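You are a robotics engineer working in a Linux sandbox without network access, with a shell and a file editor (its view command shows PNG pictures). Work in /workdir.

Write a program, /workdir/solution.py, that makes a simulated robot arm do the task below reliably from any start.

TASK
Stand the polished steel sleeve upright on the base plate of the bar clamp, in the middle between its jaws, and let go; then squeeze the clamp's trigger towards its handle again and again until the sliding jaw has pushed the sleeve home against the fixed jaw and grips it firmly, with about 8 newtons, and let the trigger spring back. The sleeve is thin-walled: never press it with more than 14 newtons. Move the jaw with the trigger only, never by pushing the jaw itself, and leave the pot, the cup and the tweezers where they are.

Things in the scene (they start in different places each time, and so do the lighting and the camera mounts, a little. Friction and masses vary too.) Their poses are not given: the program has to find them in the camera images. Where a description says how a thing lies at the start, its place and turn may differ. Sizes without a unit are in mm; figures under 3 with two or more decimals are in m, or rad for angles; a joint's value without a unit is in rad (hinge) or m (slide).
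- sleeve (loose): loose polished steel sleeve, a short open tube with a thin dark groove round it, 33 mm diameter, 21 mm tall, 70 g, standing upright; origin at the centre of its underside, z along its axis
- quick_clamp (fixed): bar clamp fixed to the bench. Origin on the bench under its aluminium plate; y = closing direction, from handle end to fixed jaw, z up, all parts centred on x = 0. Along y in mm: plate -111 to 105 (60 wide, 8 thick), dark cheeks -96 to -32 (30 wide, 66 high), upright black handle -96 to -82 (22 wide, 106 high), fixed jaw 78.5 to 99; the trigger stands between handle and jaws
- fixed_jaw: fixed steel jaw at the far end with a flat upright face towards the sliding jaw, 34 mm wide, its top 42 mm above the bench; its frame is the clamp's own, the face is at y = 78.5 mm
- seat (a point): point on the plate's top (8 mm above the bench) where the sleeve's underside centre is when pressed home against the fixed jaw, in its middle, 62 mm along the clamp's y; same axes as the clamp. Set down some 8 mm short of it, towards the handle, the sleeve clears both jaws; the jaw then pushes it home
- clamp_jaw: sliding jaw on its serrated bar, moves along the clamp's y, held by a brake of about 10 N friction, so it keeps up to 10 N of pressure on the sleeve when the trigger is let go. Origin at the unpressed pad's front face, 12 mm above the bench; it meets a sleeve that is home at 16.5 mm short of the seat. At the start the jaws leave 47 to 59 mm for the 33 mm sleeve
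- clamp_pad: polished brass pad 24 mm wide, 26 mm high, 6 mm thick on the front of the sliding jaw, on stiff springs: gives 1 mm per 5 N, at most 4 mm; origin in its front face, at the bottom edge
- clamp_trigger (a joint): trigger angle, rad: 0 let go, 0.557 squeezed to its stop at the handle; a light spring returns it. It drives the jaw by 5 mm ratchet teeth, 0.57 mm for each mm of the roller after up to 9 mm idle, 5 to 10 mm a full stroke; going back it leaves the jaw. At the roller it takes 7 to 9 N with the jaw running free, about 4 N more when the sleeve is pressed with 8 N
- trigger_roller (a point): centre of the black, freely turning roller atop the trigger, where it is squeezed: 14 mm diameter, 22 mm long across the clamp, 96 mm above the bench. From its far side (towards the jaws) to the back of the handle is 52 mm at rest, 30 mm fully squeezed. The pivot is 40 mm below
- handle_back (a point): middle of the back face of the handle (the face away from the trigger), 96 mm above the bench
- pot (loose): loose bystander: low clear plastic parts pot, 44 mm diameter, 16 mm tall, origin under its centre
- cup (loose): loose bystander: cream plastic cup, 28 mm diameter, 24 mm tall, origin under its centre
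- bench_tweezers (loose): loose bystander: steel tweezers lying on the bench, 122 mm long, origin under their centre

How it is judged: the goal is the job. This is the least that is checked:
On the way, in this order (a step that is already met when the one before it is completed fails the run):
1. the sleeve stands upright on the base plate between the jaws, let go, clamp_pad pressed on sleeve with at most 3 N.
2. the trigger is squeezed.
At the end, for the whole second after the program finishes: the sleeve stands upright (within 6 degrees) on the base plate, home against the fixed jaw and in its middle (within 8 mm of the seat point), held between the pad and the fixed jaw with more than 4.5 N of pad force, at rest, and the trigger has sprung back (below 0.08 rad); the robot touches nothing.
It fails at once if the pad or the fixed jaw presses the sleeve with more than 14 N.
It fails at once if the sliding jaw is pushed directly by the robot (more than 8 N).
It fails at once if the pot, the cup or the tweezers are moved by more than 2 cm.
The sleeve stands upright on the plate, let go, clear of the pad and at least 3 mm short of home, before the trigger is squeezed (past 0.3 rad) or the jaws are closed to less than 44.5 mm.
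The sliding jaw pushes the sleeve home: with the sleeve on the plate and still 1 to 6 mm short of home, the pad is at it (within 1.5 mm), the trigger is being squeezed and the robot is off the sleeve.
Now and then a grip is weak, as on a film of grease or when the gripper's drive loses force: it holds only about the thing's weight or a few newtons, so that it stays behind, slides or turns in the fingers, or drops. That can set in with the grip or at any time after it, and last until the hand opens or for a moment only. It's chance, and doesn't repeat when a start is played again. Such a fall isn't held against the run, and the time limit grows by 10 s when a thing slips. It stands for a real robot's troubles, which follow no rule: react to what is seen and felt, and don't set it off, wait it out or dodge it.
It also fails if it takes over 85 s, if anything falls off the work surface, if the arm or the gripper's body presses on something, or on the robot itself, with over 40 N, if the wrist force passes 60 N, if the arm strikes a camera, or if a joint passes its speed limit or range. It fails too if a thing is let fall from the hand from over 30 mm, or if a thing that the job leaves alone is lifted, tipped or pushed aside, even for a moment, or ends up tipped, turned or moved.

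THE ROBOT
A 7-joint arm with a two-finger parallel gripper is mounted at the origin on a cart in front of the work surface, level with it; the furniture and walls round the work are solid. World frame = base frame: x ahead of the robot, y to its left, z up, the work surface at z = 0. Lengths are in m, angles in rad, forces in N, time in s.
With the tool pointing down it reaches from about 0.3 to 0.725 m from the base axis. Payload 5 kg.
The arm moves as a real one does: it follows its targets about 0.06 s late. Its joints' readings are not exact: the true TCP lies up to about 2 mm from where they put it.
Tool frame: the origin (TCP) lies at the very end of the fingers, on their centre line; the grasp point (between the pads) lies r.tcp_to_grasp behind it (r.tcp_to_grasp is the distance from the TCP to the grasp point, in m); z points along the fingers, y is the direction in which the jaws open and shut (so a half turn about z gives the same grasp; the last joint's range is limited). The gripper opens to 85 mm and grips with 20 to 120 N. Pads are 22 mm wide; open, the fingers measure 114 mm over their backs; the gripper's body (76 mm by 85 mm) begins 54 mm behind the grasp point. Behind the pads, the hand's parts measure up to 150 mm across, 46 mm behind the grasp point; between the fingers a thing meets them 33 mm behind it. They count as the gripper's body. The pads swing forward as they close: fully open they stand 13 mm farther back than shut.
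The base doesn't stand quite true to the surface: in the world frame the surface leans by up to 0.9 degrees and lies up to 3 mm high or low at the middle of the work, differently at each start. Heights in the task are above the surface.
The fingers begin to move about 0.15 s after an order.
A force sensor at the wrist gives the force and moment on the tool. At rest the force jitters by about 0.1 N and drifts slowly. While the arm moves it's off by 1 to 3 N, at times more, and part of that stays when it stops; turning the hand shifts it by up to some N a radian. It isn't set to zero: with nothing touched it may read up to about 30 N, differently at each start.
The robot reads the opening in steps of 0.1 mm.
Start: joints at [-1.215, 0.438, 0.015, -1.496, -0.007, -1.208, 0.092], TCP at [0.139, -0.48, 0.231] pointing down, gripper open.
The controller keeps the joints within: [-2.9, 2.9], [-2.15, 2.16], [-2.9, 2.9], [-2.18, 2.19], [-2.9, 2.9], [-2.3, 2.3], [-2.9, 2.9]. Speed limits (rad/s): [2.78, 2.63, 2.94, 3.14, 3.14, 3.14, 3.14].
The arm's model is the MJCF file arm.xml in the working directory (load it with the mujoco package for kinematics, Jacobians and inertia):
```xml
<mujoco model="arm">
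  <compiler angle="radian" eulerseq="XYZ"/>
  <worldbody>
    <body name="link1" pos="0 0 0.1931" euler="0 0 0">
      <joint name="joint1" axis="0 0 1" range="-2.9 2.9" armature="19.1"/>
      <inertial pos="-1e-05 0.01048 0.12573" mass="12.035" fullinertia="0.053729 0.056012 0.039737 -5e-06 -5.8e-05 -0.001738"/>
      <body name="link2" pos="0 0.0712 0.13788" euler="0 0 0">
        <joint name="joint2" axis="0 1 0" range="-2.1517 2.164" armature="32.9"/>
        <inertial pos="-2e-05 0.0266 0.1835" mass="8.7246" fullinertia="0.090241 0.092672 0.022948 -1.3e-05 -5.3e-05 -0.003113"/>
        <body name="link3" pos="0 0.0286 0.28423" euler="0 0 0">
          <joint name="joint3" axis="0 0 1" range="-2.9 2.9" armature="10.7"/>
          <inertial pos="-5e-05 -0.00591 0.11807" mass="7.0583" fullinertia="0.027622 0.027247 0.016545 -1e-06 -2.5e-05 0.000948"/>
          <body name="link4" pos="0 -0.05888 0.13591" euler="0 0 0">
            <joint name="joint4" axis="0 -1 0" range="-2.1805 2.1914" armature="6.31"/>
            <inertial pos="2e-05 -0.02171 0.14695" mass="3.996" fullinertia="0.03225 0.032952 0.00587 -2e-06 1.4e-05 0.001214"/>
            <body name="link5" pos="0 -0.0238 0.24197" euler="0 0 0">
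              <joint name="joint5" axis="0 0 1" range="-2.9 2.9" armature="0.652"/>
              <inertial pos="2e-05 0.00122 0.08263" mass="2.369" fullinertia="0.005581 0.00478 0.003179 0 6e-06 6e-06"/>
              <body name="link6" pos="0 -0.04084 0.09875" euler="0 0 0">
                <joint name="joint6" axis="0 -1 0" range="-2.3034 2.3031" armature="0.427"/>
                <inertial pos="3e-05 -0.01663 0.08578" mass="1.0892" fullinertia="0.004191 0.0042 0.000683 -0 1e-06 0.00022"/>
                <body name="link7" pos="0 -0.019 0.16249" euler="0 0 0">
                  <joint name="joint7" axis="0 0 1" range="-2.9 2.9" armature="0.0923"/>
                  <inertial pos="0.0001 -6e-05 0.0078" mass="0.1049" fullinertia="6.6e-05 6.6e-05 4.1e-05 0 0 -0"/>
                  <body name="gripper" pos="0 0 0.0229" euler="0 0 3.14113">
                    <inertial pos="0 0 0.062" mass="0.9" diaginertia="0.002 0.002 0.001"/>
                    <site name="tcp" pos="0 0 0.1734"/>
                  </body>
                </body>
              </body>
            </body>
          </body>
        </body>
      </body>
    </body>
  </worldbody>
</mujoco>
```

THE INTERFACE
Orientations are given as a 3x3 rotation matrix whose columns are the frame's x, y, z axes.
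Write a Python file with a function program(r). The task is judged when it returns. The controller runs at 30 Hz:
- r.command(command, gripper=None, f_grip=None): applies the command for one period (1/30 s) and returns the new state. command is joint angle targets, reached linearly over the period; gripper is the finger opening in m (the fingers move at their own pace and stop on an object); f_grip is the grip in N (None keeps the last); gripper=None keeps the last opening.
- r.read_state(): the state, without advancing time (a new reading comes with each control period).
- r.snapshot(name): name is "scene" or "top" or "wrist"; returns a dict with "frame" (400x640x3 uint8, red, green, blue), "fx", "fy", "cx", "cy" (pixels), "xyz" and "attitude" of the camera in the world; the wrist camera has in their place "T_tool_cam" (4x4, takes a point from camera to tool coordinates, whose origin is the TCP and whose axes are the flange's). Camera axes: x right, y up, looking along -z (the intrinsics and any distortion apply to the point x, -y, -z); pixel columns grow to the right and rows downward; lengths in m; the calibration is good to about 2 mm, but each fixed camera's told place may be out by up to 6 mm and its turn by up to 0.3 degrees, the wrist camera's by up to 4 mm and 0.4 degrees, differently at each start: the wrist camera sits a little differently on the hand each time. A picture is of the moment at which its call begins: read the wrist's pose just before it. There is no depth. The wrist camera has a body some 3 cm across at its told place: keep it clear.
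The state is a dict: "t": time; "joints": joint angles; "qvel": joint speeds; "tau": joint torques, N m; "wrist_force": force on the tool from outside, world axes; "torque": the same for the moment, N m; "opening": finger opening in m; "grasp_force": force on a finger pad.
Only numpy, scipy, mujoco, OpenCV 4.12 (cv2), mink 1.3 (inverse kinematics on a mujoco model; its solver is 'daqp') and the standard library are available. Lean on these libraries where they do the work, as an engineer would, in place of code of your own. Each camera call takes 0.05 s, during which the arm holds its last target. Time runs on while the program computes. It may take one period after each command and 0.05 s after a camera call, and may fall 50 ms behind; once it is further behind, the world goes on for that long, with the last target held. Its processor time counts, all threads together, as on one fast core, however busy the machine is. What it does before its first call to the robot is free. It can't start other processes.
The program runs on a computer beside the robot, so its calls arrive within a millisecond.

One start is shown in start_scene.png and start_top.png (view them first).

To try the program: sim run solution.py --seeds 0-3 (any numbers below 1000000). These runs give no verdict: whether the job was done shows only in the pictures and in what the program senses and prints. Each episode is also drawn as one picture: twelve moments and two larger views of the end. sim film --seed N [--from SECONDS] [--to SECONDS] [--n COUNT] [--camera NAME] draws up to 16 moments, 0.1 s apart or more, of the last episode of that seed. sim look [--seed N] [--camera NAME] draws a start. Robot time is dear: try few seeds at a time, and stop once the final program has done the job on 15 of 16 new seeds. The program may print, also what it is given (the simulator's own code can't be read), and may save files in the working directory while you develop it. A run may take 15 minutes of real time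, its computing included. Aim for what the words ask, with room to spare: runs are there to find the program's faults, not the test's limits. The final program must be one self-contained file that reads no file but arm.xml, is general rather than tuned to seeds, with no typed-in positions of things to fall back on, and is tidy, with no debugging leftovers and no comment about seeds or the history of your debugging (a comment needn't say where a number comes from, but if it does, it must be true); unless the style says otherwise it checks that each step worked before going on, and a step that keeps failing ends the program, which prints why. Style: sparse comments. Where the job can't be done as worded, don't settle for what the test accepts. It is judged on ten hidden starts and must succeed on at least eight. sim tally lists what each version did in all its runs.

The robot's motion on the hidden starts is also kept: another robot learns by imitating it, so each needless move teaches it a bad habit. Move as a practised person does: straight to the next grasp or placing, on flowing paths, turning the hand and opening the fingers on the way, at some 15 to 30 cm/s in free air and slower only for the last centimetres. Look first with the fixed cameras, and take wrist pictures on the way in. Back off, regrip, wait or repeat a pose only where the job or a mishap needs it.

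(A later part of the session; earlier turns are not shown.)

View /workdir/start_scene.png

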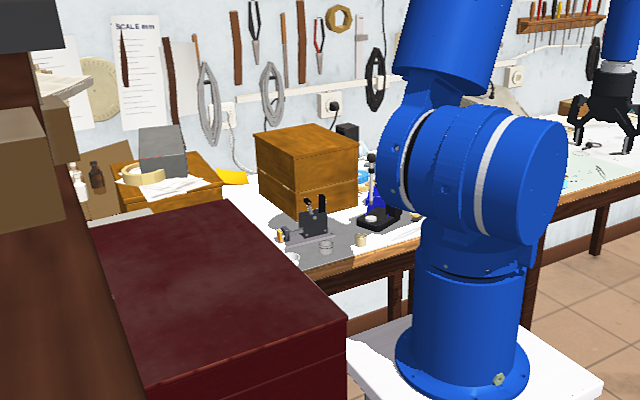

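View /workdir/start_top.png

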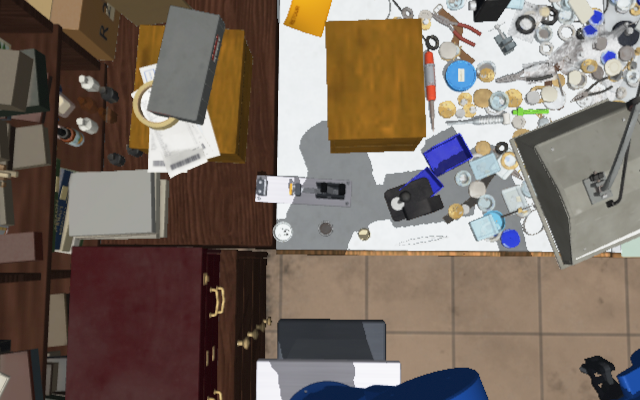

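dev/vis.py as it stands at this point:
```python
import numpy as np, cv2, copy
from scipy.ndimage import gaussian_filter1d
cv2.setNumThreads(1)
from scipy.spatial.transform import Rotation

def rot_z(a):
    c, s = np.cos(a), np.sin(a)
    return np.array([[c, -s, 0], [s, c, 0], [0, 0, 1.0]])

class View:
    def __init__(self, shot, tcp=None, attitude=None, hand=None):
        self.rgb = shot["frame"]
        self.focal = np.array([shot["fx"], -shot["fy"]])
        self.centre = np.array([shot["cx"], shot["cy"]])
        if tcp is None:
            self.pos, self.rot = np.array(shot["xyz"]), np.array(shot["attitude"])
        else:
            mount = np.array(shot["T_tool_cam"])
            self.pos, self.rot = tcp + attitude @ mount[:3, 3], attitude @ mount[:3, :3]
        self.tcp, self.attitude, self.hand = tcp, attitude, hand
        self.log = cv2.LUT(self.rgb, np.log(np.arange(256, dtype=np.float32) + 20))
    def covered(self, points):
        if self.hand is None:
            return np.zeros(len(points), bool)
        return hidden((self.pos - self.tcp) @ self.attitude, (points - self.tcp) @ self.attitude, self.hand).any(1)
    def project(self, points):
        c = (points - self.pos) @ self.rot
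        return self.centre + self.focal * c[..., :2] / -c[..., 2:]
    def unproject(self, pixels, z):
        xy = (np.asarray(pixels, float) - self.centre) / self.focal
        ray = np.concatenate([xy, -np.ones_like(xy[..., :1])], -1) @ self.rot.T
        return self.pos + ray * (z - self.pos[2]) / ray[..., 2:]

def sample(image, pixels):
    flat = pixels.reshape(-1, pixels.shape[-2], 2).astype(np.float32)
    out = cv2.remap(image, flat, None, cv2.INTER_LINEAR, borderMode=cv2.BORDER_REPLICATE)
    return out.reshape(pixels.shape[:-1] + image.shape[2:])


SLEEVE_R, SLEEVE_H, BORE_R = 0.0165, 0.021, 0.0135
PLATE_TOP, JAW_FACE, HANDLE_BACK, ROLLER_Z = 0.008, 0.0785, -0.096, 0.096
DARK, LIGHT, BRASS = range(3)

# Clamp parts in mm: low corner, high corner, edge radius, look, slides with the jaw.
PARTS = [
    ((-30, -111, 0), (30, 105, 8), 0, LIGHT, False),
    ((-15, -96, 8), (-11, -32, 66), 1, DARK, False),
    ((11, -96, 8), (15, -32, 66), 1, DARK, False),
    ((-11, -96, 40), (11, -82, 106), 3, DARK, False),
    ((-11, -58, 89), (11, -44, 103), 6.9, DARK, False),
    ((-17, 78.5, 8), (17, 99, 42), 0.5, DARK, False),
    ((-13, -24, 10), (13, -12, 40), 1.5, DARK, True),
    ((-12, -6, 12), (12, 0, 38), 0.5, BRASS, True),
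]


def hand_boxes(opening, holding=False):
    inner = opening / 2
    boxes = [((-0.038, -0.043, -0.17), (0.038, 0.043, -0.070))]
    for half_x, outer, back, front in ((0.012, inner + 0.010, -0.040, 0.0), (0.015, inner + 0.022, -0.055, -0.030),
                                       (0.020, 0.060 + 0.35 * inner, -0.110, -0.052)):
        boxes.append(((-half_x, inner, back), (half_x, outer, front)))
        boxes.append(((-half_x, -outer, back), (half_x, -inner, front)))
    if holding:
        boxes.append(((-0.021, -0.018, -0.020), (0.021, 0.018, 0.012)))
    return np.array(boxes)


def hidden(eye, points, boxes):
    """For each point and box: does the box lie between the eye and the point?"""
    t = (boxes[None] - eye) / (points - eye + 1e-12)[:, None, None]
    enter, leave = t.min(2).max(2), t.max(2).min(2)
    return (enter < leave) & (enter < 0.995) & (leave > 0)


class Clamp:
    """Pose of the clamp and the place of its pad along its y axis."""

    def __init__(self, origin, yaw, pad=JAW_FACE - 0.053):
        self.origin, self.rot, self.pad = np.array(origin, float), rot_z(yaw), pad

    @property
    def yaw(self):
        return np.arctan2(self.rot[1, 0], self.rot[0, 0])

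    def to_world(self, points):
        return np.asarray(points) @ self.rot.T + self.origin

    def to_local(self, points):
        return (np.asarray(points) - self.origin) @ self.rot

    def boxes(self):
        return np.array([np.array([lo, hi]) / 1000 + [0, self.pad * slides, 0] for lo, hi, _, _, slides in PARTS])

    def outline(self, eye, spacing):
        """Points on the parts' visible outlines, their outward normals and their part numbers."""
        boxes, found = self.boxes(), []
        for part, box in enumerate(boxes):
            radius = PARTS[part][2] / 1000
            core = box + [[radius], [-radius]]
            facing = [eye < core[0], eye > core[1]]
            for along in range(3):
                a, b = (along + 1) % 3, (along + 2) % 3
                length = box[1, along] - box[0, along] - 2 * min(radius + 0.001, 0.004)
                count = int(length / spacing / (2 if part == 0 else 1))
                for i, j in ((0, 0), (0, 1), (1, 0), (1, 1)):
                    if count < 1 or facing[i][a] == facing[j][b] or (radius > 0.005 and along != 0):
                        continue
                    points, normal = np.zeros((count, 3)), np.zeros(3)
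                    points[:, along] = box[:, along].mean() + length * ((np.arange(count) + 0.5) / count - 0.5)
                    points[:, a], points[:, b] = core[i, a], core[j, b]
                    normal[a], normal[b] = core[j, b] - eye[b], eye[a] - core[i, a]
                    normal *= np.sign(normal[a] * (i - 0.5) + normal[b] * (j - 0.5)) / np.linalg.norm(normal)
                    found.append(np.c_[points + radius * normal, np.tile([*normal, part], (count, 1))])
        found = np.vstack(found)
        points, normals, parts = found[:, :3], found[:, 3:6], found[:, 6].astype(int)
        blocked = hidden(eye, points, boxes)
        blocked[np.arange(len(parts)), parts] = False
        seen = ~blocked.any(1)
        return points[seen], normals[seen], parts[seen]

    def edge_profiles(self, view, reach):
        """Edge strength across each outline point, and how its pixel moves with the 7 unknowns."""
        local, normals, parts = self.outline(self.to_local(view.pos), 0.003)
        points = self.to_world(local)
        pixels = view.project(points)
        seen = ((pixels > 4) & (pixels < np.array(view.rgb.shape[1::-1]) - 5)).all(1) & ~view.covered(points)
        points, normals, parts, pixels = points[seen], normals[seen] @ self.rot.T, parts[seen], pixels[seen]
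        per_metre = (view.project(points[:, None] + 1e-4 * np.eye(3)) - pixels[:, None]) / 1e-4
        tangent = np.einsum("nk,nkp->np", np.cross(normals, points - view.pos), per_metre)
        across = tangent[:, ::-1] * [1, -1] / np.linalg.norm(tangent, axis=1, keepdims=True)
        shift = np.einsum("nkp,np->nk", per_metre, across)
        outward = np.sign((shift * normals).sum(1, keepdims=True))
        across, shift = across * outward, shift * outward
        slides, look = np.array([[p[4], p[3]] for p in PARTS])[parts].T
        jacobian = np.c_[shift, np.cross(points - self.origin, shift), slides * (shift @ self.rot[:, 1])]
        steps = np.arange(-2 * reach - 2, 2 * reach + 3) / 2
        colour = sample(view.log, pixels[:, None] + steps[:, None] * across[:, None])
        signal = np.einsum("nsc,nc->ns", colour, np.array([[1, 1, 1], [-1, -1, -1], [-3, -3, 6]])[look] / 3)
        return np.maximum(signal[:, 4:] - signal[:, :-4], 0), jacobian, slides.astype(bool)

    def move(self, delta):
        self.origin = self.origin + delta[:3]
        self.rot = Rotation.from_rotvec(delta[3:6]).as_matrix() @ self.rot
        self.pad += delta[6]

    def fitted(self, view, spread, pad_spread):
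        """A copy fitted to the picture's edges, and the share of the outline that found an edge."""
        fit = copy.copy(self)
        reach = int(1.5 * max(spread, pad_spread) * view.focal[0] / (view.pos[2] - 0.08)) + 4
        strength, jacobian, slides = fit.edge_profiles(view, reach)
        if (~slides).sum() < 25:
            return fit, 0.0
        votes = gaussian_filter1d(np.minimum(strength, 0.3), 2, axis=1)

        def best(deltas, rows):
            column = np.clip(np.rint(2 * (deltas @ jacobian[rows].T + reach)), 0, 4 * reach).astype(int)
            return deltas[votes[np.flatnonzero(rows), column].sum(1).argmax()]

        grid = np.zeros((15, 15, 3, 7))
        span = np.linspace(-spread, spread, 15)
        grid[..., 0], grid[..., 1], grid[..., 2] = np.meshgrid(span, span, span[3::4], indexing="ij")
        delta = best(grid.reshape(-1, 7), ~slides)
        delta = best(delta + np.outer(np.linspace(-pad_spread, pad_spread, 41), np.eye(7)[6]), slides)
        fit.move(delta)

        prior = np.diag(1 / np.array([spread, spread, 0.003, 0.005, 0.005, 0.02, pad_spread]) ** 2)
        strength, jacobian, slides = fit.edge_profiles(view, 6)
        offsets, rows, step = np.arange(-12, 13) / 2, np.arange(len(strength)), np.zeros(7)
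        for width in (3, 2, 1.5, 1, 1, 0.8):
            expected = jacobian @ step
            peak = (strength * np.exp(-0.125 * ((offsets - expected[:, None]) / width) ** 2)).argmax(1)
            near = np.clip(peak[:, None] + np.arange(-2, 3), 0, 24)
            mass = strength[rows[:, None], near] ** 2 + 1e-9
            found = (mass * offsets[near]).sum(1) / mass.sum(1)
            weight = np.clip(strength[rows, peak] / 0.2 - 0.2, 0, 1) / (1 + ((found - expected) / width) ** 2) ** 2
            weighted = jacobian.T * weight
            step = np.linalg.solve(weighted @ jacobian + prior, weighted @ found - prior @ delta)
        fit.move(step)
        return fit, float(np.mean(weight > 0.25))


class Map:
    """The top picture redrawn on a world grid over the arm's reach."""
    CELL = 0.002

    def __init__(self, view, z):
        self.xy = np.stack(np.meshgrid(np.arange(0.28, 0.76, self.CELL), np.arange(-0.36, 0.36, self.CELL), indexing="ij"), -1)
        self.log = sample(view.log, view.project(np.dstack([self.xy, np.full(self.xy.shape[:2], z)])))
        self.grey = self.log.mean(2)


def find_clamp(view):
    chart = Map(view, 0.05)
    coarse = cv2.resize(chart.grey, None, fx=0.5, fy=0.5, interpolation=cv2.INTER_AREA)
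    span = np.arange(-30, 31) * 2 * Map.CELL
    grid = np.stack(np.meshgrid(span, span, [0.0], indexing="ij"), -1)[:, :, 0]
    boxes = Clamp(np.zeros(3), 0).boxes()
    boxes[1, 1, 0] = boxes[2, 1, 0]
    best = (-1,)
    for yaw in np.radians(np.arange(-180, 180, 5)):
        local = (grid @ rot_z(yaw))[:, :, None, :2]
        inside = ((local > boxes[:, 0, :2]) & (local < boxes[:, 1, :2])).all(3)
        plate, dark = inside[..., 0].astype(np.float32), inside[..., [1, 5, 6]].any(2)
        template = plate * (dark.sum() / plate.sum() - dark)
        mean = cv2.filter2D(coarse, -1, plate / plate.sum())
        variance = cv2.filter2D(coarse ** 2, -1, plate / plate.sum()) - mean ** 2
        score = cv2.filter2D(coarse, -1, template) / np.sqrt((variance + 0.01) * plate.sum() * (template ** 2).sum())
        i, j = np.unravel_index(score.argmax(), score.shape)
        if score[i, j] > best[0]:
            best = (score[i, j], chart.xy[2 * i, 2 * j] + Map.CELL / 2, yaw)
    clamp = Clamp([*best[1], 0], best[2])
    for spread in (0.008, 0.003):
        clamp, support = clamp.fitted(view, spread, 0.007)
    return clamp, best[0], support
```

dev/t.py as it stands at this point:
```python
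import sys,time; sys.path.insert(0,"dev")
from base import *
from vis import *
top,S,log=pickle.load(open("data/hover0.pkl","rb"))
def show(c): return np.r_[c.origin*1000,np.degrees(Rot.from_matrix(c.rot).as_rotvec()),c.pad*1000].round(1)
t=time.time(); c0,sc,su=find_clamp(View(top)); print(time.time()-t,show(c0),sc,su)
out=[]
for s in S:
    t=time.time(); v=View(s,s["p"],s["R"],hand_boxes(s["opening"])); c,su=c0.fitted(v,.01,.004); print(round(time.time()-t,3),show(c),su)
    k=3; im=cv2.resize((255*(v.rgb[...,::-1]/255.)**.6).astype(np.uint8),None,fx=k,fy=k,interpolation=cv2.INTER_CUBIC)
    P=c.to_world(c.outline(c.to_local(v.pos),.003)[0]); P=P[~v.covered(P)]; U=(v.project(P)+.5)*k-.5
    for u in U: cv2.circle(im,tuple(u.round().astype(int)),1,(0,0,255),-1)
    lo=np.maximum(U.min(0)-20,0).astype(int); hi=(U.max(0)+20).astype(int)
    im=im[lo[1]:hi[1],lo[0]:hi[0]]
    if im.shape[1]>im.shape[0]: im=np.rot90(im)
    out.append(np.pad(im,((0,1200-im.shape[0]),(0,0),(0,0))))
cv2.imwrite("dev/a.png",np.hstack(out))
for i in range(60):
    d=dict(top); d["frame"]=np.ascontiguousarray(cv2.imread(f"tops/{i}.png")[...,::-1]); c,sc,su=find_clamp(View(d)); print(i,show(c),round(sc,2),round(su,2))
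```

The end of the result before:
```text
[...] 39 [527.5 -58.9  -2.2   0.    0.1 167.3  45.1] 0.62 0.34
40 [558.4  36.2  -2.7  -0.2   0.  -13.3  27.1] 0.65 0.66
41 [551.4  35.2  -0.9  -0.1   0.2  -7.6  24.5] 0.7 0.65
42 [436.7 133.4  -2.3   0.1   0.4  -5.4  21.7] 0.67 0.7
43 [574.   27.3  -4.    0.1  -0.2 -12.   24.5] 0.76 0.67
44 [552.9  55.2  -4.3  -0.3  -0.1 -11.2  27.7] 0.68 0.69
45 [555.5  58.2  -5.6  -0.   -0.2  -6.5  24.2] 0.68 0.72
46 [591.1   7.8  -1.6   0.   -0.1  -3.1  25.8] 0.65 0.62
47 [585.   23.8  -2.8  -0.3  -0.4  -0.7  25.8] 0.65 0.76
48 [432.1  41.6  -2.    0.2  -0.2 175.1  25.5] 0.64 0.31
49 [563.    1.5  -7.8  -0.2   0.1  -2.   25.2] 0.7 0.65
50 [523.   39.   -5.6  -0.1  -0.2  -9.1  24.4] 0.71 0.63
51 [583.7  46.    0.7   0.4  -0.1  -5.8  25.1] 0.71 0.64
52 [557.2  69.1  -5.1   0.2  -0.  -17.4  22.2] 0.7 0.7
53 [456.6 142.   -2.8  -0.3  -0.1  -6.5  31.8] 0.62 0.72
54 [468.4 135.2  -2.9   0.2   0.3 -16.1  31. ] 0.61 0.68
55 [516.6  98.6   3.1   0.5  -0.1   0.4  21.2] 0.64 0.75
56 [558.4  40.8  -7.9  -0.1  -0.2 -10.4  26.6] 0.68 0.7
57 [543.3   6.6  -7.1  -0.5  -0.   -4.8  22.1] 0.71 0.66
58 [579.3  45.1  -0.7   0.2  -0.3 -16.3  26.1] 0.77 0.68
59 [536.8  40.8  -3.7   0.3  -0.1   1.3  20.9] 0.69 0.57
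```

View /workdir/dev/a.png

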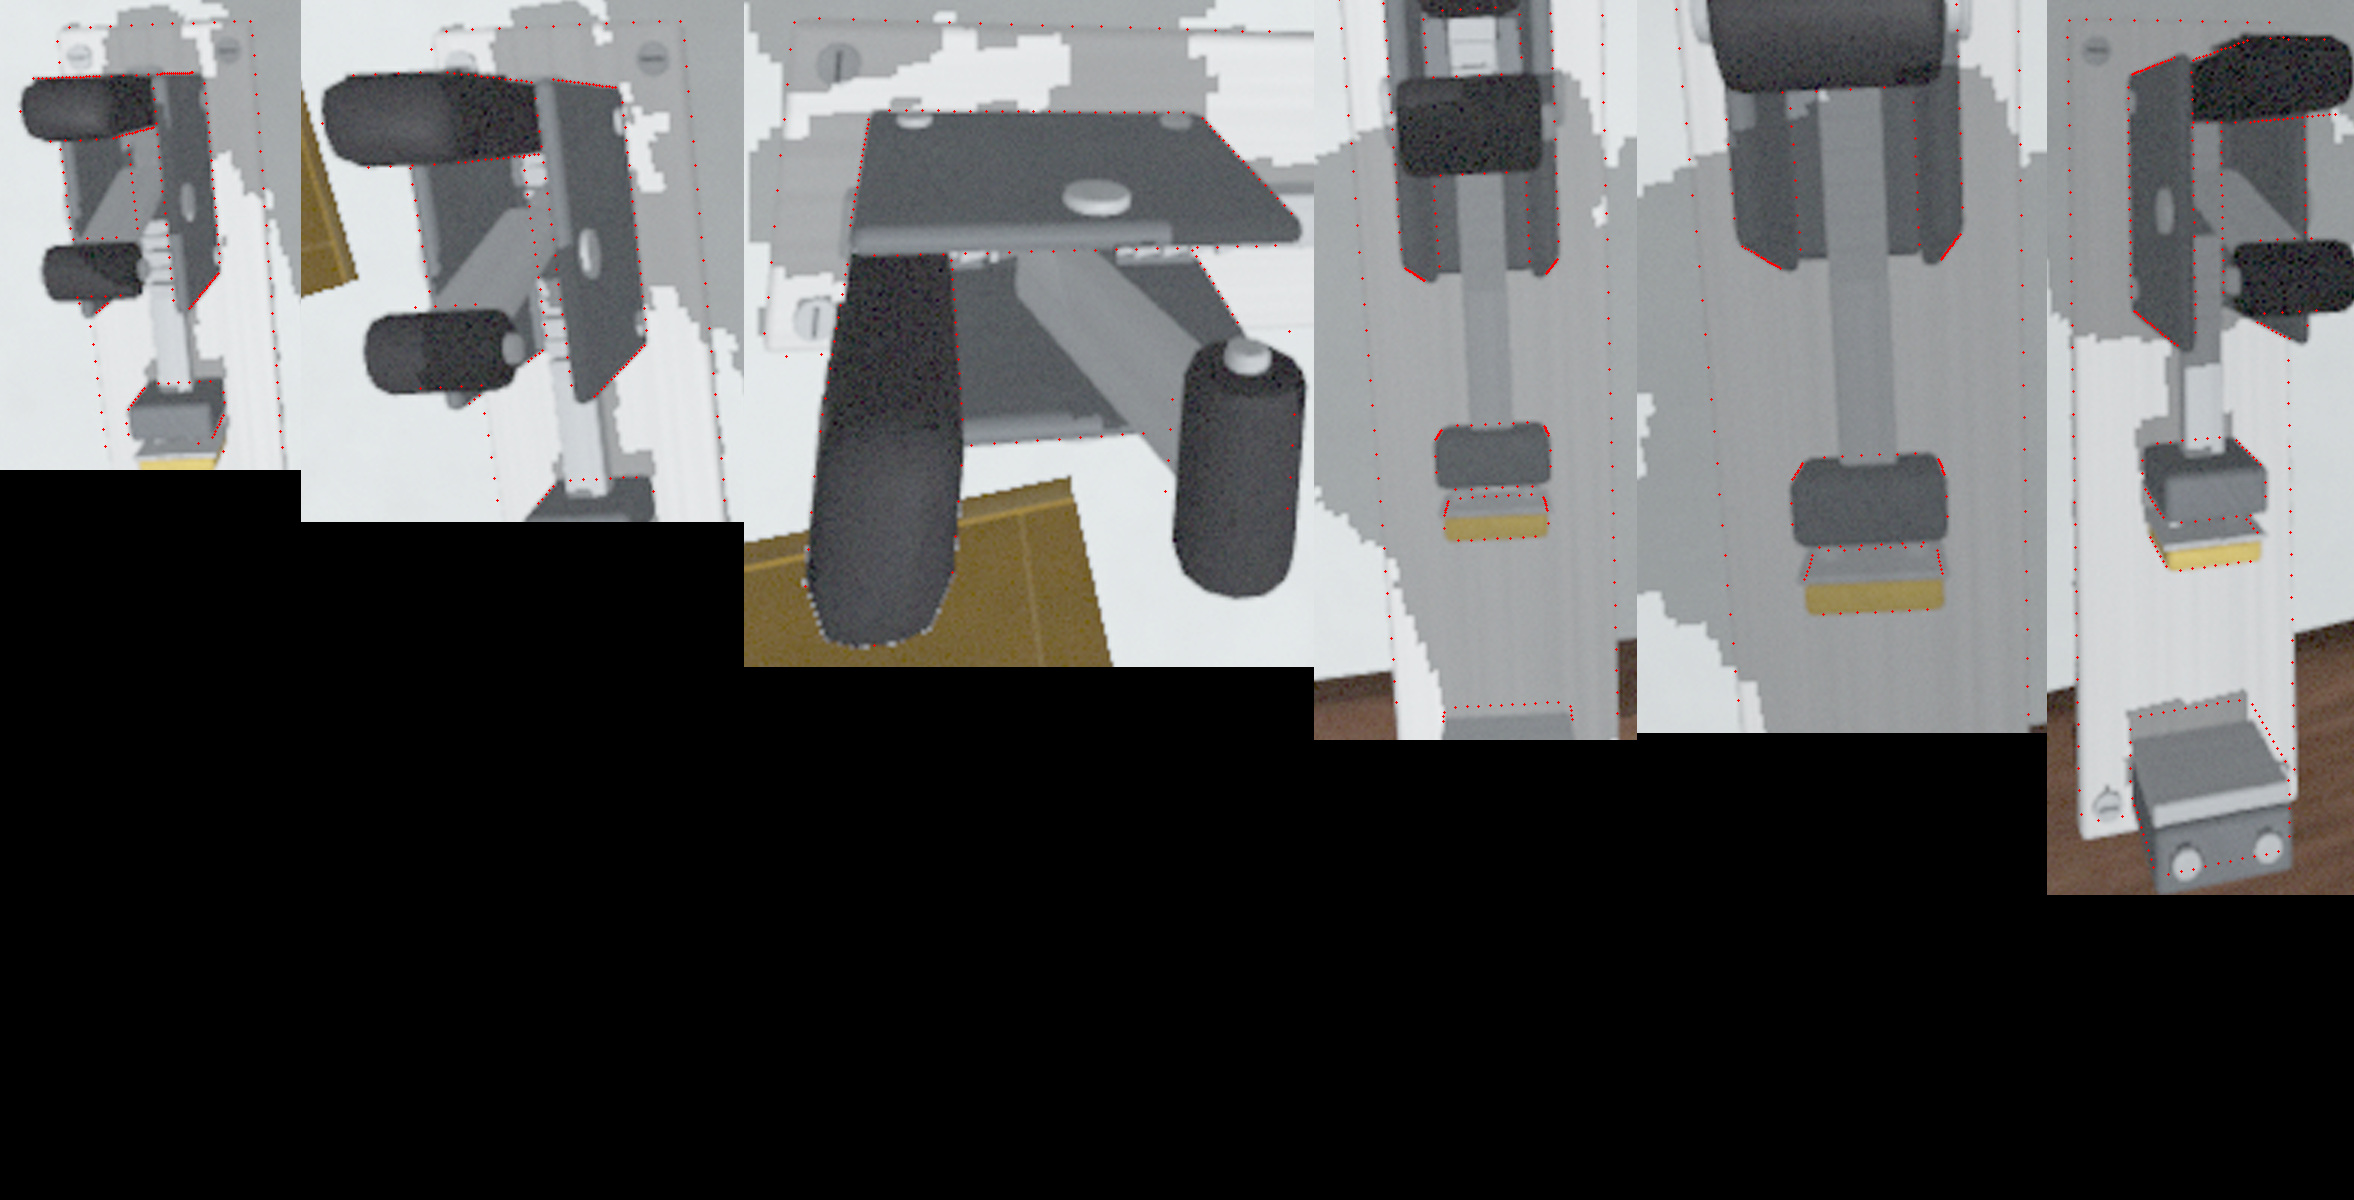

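```bash
cd /workdir; python - <<'E'
s=open("dev/vis.py").read()
s=s.replace("""    ((-17, 78.5, 8), (17, 99, 42), 0.5, DARK, False),
    ((-13, -24, 10), (13, -12, 40), 1.5, DARK, True),
    ((-12, -6, 12), (12, 0, 38), 0.5, BRASS, True),
""","""    ((-17, 78.5, 8), (17, 99, 41.8), 0, DARK, False),
    ((-13, -24, 10), (13, -12.5, 40), 1.5, DARK, True),
    ((-12, -6, 37.6), (12, 0, 38), 0, BRASS, True),
    ((-17, 83, 41.8), (17, 99, 42), 0, DARK, False),
""")
s=s.replace("""    boxes = [((-0.038, -0.043, -0.17), (0.038, 0.043, -0.070))]
""","""    boxes = [((-0.038, -0.043, -0.17), (0.038, 0.043, -0.105))]
""")
a=s.index("        grid = np.zeros((15, 15, 3, 7))"); b=s.index("        strength, jacobian, slides = fit.edge_profiles(view, 6)")
s=s[:a]+'''        ray = view.pos - fit.to_world([0, -0.05, 0.05])
        side, ahead = spread * np.r_[fit.rot[:, 0], np.zeros(4)], spread * np.r_[fit.rot[:, 1], np.zeros(4)]
        nearer = 2 * z_spread * np.r_[ray / ray[2], np.zeros(4)]
        turn = yaw_spread * np.r_[0.04 * -fit.rot[:, 0], 0, 0, 1, 0]
        delta = np.zeros(7)
        u, v = np.mgrid[-1:1:15j, -1:1:15j].reshape(2, -1, 1)
        for first, second in ((side, ahead), (side / 3, turn), (ahead / 3, nearer)):
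            delta = best(delta + u * first + v * second, ~slides)
        delta = best(delta + np.outer(np.linspace(-pad_spread, pad_spread, 41), np.eye(7)[6]), slides)
        fit.move(delta)

        prior = np.diag(1 / np.array([spread, spread, z_spread, 0.3 * yaw_spread, 0.3 * yaw_spread, yaw_spread, pad_spread]) ** 2)
'''.replace("0.3 * yaw_spread","z_spread")+s[b:]
s=s.replace("def fitted(self, view, spread, pad_spread):","def fitted(self, view, spread, z_spread, yaw_spread, pad_spread):")
s=s.replace("""        seen = ((pixels > 4)""","""        apart = np.unique((pixels / 1.5).astype(int) @ [1, 4096], return_index=True)[1]
        points, normals, parts, pixels = points[apart], normals[apart], parts[apart], pixels[apart]
        seen = ((pixels > 4)""")
s=s.replace("count = int(length / spacing / (2 if part == 0 else 1))","count = int(length / spacing / (1 if along == 0 else 3 if part == 0 else 2))").replace("view.pos), 0.003)","view.pos), 0.002)")
s=s[:s.index("def find_clamp")]+'''def clamp_templates():
    span = np.arange(-29, 30) * 2 * Map.CELL
    grid = np.stack(np.meshgrid(span, span, indexing="ij"), -1)
    boxes = Clamp(np.zeros(3), 0).boxes()[[0, 1, 5, 6], :, :2]
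    boxes[1, 1, 0] *= -15 / 11
    for yaw in np.radians(np.arange(-180, 180, 7.5)):
        local = (grid @ rot_z(yaw)[:2, :2])[:, :, None]
        inside = ((local > boxes[:, 0]) & (local < boxes[:, 1])).all(3)
        plate, dark = inside[..., 0] / inside[..., 0].sum(), inside[..., 1:].any(2)
        pattern = plate * ((plate * dark).sum() - dark)
        yield yaw, plate, pattern / np.sqrt((pattern ** 2).sum() * inside[..., 0].sum())


TEMPLATES = list(clamp_templates())


def find_clamp(view):
    chart = Map(view, 0.05)
    grey = cv2.resize(chart.grey, None, fx=0.5, fy=0.5, interpolation=cv2.INTER_AREA)
    matches = []
    for yaw, plate, pattern in TEMPLATES:
        variance = cv2.filter2D(grey ** 2, -1, plate) - cv2.filter2D(grey, -1, plate) ** 2
        score = cv2.filter2D(grey, -1, pattern) / np.sqrt(variance + 0.01)
        i, j = np.unravel_index(score.argmax(), score.shape)
        matches.append((score[i, j], [*chart.xy[2 * i, 2 * j] + Map.CELL / 2, 0], yaw))
    for _, origin, yaw in sorted(matches, reverse=True)[:10]:
        clamp, _ = Clamp(origin, yaw).fitted(view, 0.009, 1e-4, 0.08, 0.007)
        clamp, support = clamp.fitted(view, 0.003, 1e-4, 0.02, 0.005)
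        if support > 0.5:
            return clamp,_,support
    return clamp,_,support
'''
open("dev/vis.py","w").write(s)
t=open("dev/t.py").read().replace("fitted(v,.01,.004)","fitted(v,.01,.004,.02,.004)").replace(",.003)[0]",",.002)[0]").replace("print(i,show(c),round(sc,2),round(su,2))","print(i,show(c)[[0,1,5,6]],round(su,2),end='\\n' if i%3==2 else '   ')")
open("dev/t.py","w").write(t)
E
OMP_NUM_THREADS=1 python dev/t.py
cat > dev/t2.py <<'E'
import cv2,numpy as np
out=[]
for i in (0,2,4,6,11,20,23,25,44,45,52,56):
    f=cv2.imread(f"tops/{i}.png")[185:260,260:380]; l=np.log(f.astype(np.float32)+20)
    a=l[...,2]-l[...,1]; b=l[...,1]-l[...,0]
    g=lambda x:np.repeat(np.clip(128+x*1200,0,255).astype(np.uint8)[...,None],3,2)
    out.append(cv2.resize(np.hstack([f,g(a),g(b)]),None,fx=2.6,fy=2.6,interpolation=cv2.INTER_NEAREST))
cv2.imwrite("dev/b.png",np.vstack([np.hstack(out[i:i+2]) for i in range(0,12,2)]))
E
python dev/t2.py
```

View /workdir/dev/a.png

View /workdir/dev/b.png

```text
0.6524279117584229 [564.3  54.9   0.    0.   -0.   -5.1  25.6] 0.6030534351145038 0.6053639846743295
0.051 [563.2  55.1   3.    0.3  -0.2  -5.   27. ] 0.5176056338028169
0.045 [563.   55.5   2.6   0.4  -0.3  -4.9  26.9] 0.5230125523012552
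0.043 [562.3  55.8   1.9   0.5  -0.2  -4.6  27.1] 0.49206349206349204
0.045 [562.3  55.1   3.2   0.2  -0.2  -4.8  26.2] 0.578125
0.05 [561.8  55.1   3.3   0.2  -0.2  -4.8  26.5] 0.5286885245901639
0.054 [558.7  54.1   2.3   0.3   0.1  -4.8  26.6] 0.45325779036827196
0 [564.3  54.9  -5.1  25.6] 0.61   1 [559.3  75.6  -9.6  25.6] 0.5   2 [572.   58.  -15.8  22.7] 0.56
3 [588.   59.6 -14.2  27.9] 0.58   4 [542.6  47.7 -13.4  29.4] 0.56   5 [556.8  72.9 -16.5  21. ] 0.52
6 [582.3  62.7 -13.4  27.6] 0.57   7 [493.2 192.4  -2.3  27.3] 0.64   8 [572.8  73.2  -9.7  20.6] 0.6
9 [572.2  50.8  -1.8  20.3] 0.53   10 [ 586.3  -90.  -159.5   25.5] 0.18   11 [528.3  72.  -16.1  30.5] 0.7
12 [590.8 -50.2 133.7  25.5] 0.12   13 [567.   64.5 -17.   30.1] 0.61   14 [430.5 128.5  -3.6  24.8] 0.65
15 [566.6  17.3 -11.5  24.7] 0.52   16 [ 697.9 -255.3  -76.4   17.8] 0.22   17 [568.1  35.8  -5.9  28.1] 0.51
18 [574.7  36.3  -7.2  25.4] 0.51   19 [525.6  78.4  -7.2  23.8] 0.53   20 [561.5  33.8   1.1  28.3] 0.51
21 [463.3 132.9 -17.7  31.1] 0.59   22 [436.4 274.4 -85.2  26.5] 0.21   23 [579.1  83.1 -15.7  27.8] 0.59
24 [577.9  36.5 -16.6  28. ] 0.55   25 [ 691.  -233.4  -72.7   20.6] 0.16   26 [565.3  51.8 -14.9  26.2] 0.53
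27 [588.6  74.5 -15.9  23.6] 0.54   28 [550.8  55.6   0.6  25.9] 0.65   29 [534.3  12.  -11.1  19.4] 0.52
30 [590.6  52.  -17.1  24.6] 0.55   31 [571.1  25.1 -15.6  31.5] 0.51   32 [470.9 185.5  -5.7  29.2] 0.68
33 [ 545.3 -306.4  114.    15.7] 0.16   34 [575.3  65.8  -0.5  25.7] 0.58   35 [610.7 107.3 -89.6  25.5] 0.22
36 [551.6  42.1  -1.8  22.3] 0.56   37 [523.1  48.9 -17.9  21.4] 0.6   38 [561.7   8.5  -9.5  24.3] 0.52
39 [554.7  63.8 -13.   30.9] 0.53   40 [558.1  36.6 -13.3  26.3] 0.6   41 [551.7  35.9  -7.6  23.7] 0.55
42 [436.7 133.2  -5.4  21. ] 0.64   43 [573.   26.9 -12.   24.7] 0.52   44 [552.4  55.2 -11.2  27.1] 0.59
45 [554.5  58.2  -6.5  23.8] 0.64   46 [460.7 272.3 -75.8  26.3] 0.16   47 [584.4  24.6  -0.8  25.1] 0.56
48 [444.4 168.7  -7.3  28.6] 0.71   49 [ 623.5 -331.1  171.7   20.1] 0.13   50 [522.1  39.   -8.8  23.8] 0.51
51 [584.   46.1  -6.   24.6] 0.52   52 [556.2  68.9 -17.3  22.1] 0.64   53 [456.1 141.8  -6.9  31.3] 0.69
54 [468.1 134.7 -16.1  30.6] 0.65   55 [517.   99.6   0.4  19.6] 0.56   56 [557.1  40.3 -10.2  26.5] 0.55
57 [542.3   7.3  -4.6  21.7] 0.51   58 [ 697.8 -230.5  -79.4   17.4] 0.17   59 [536.7  40.2   0.9  20.7] 0.5
```

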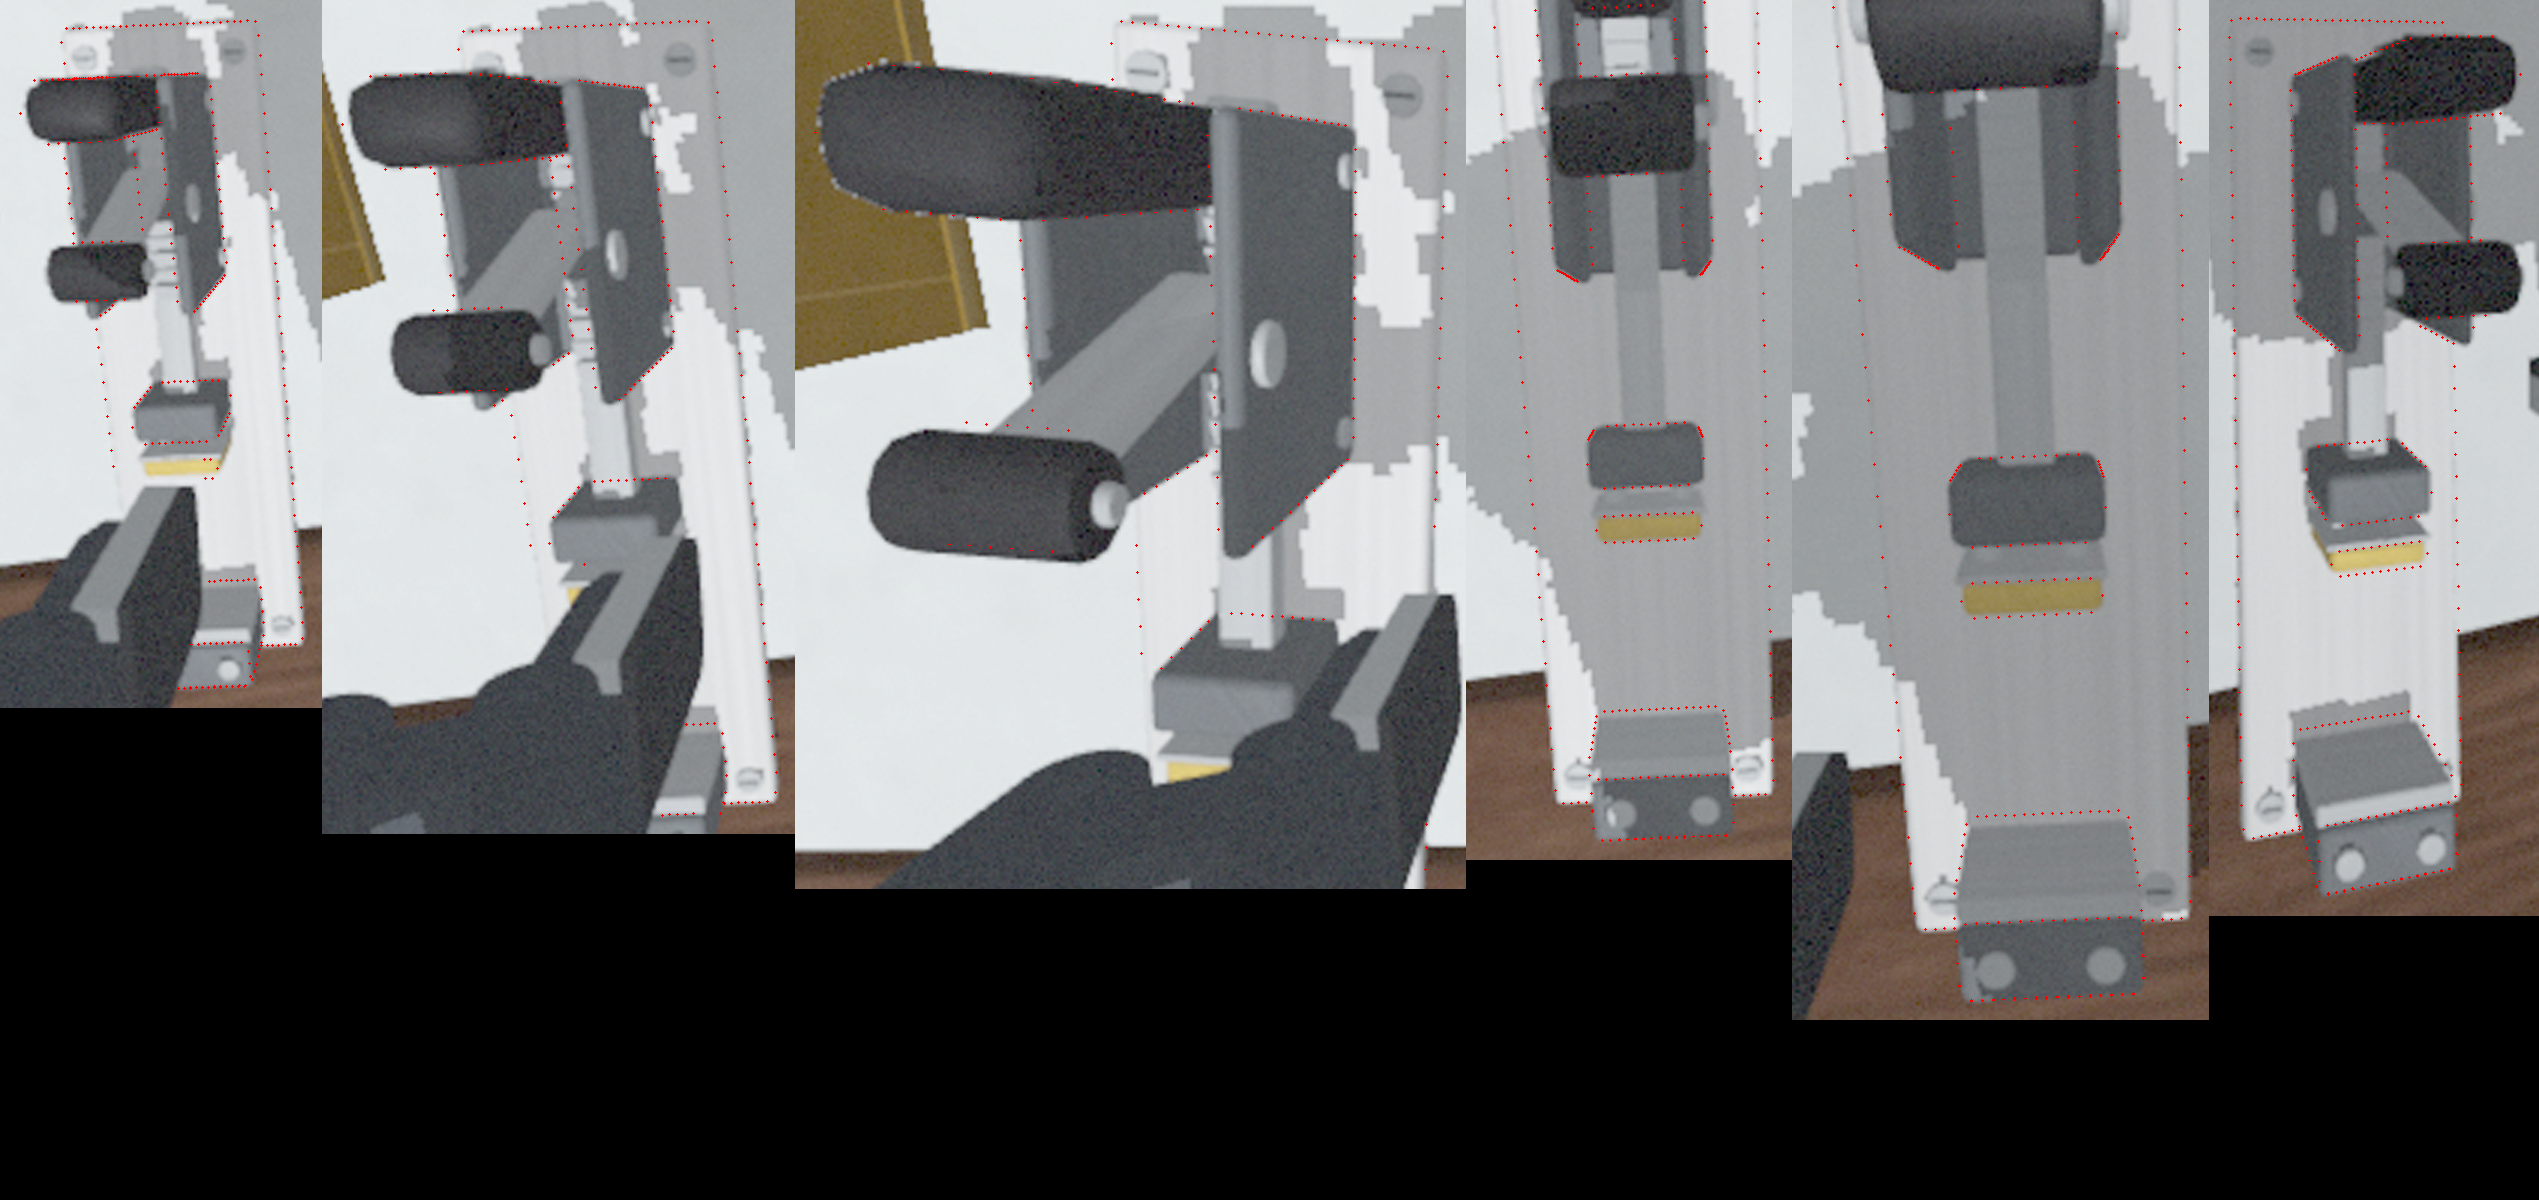

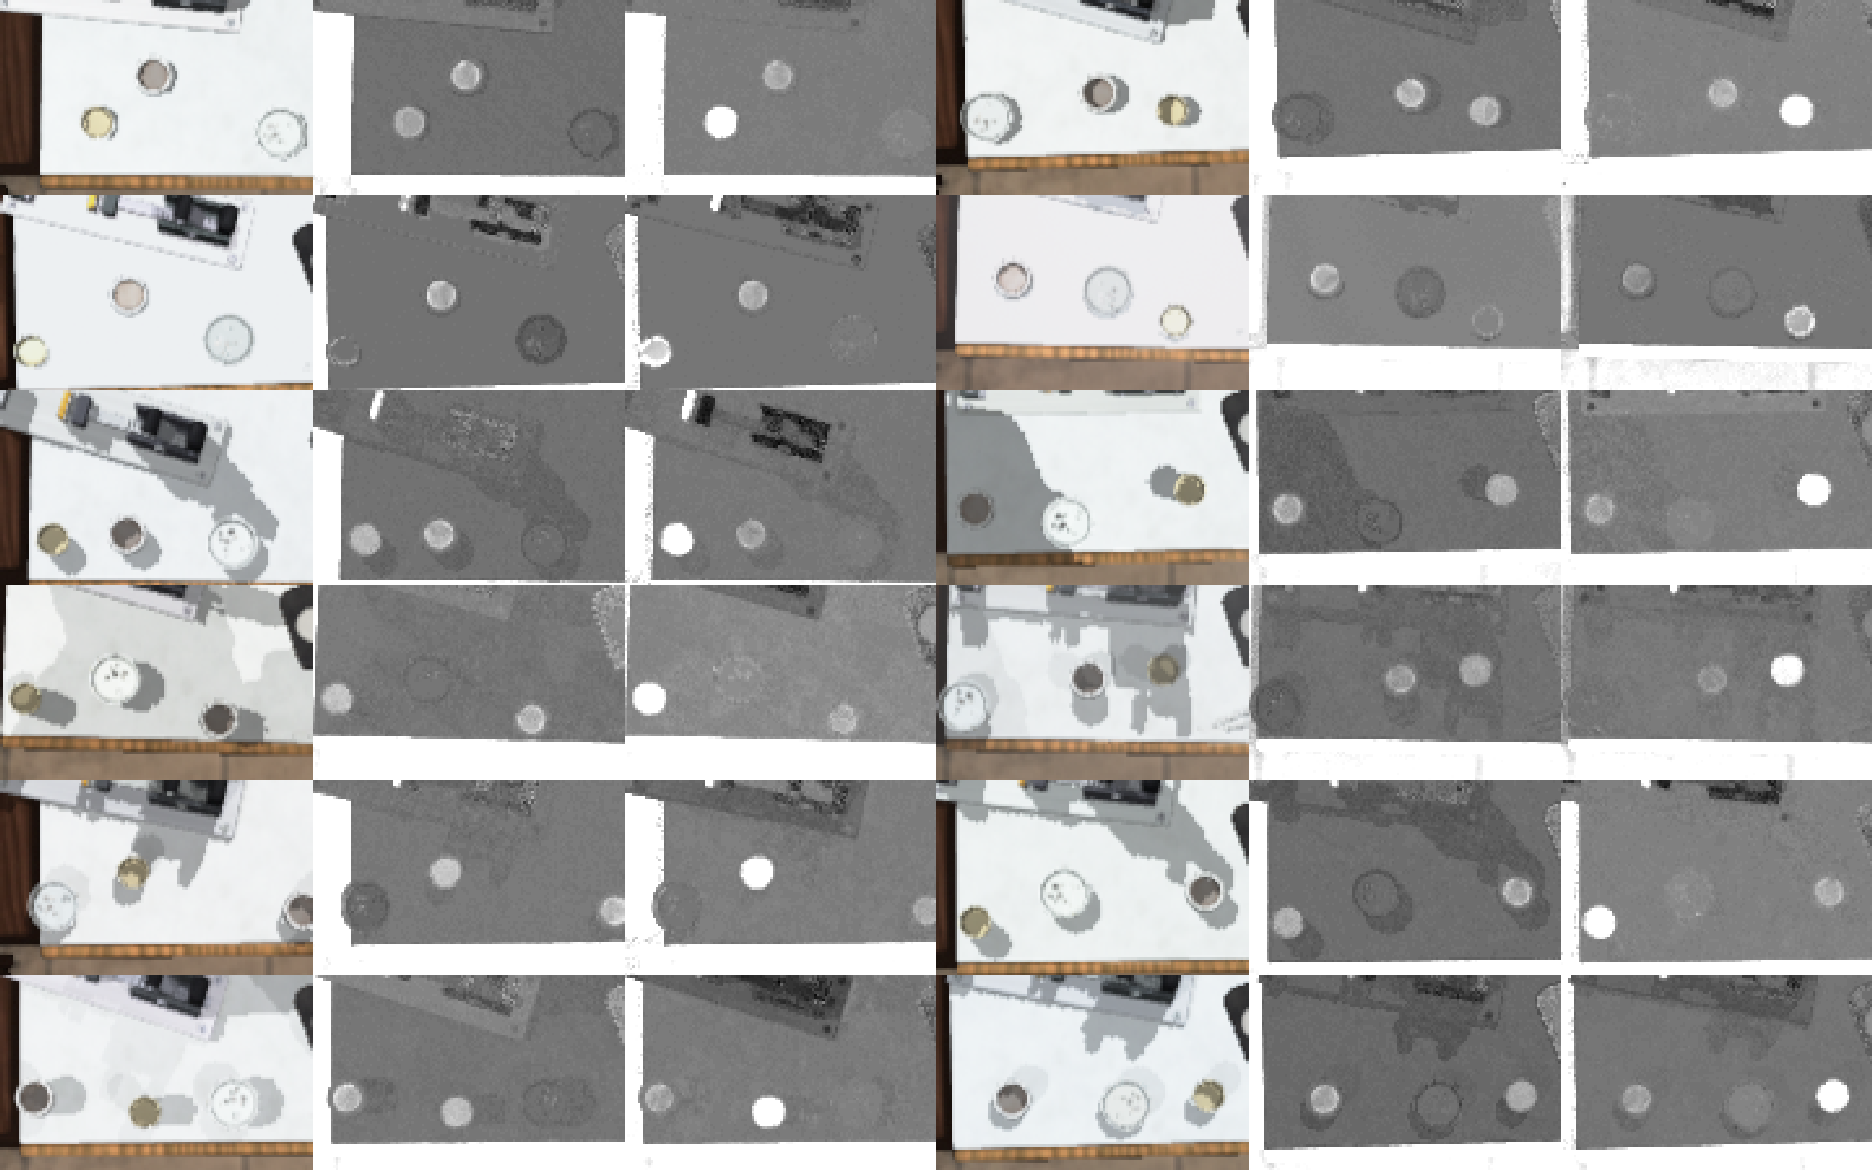

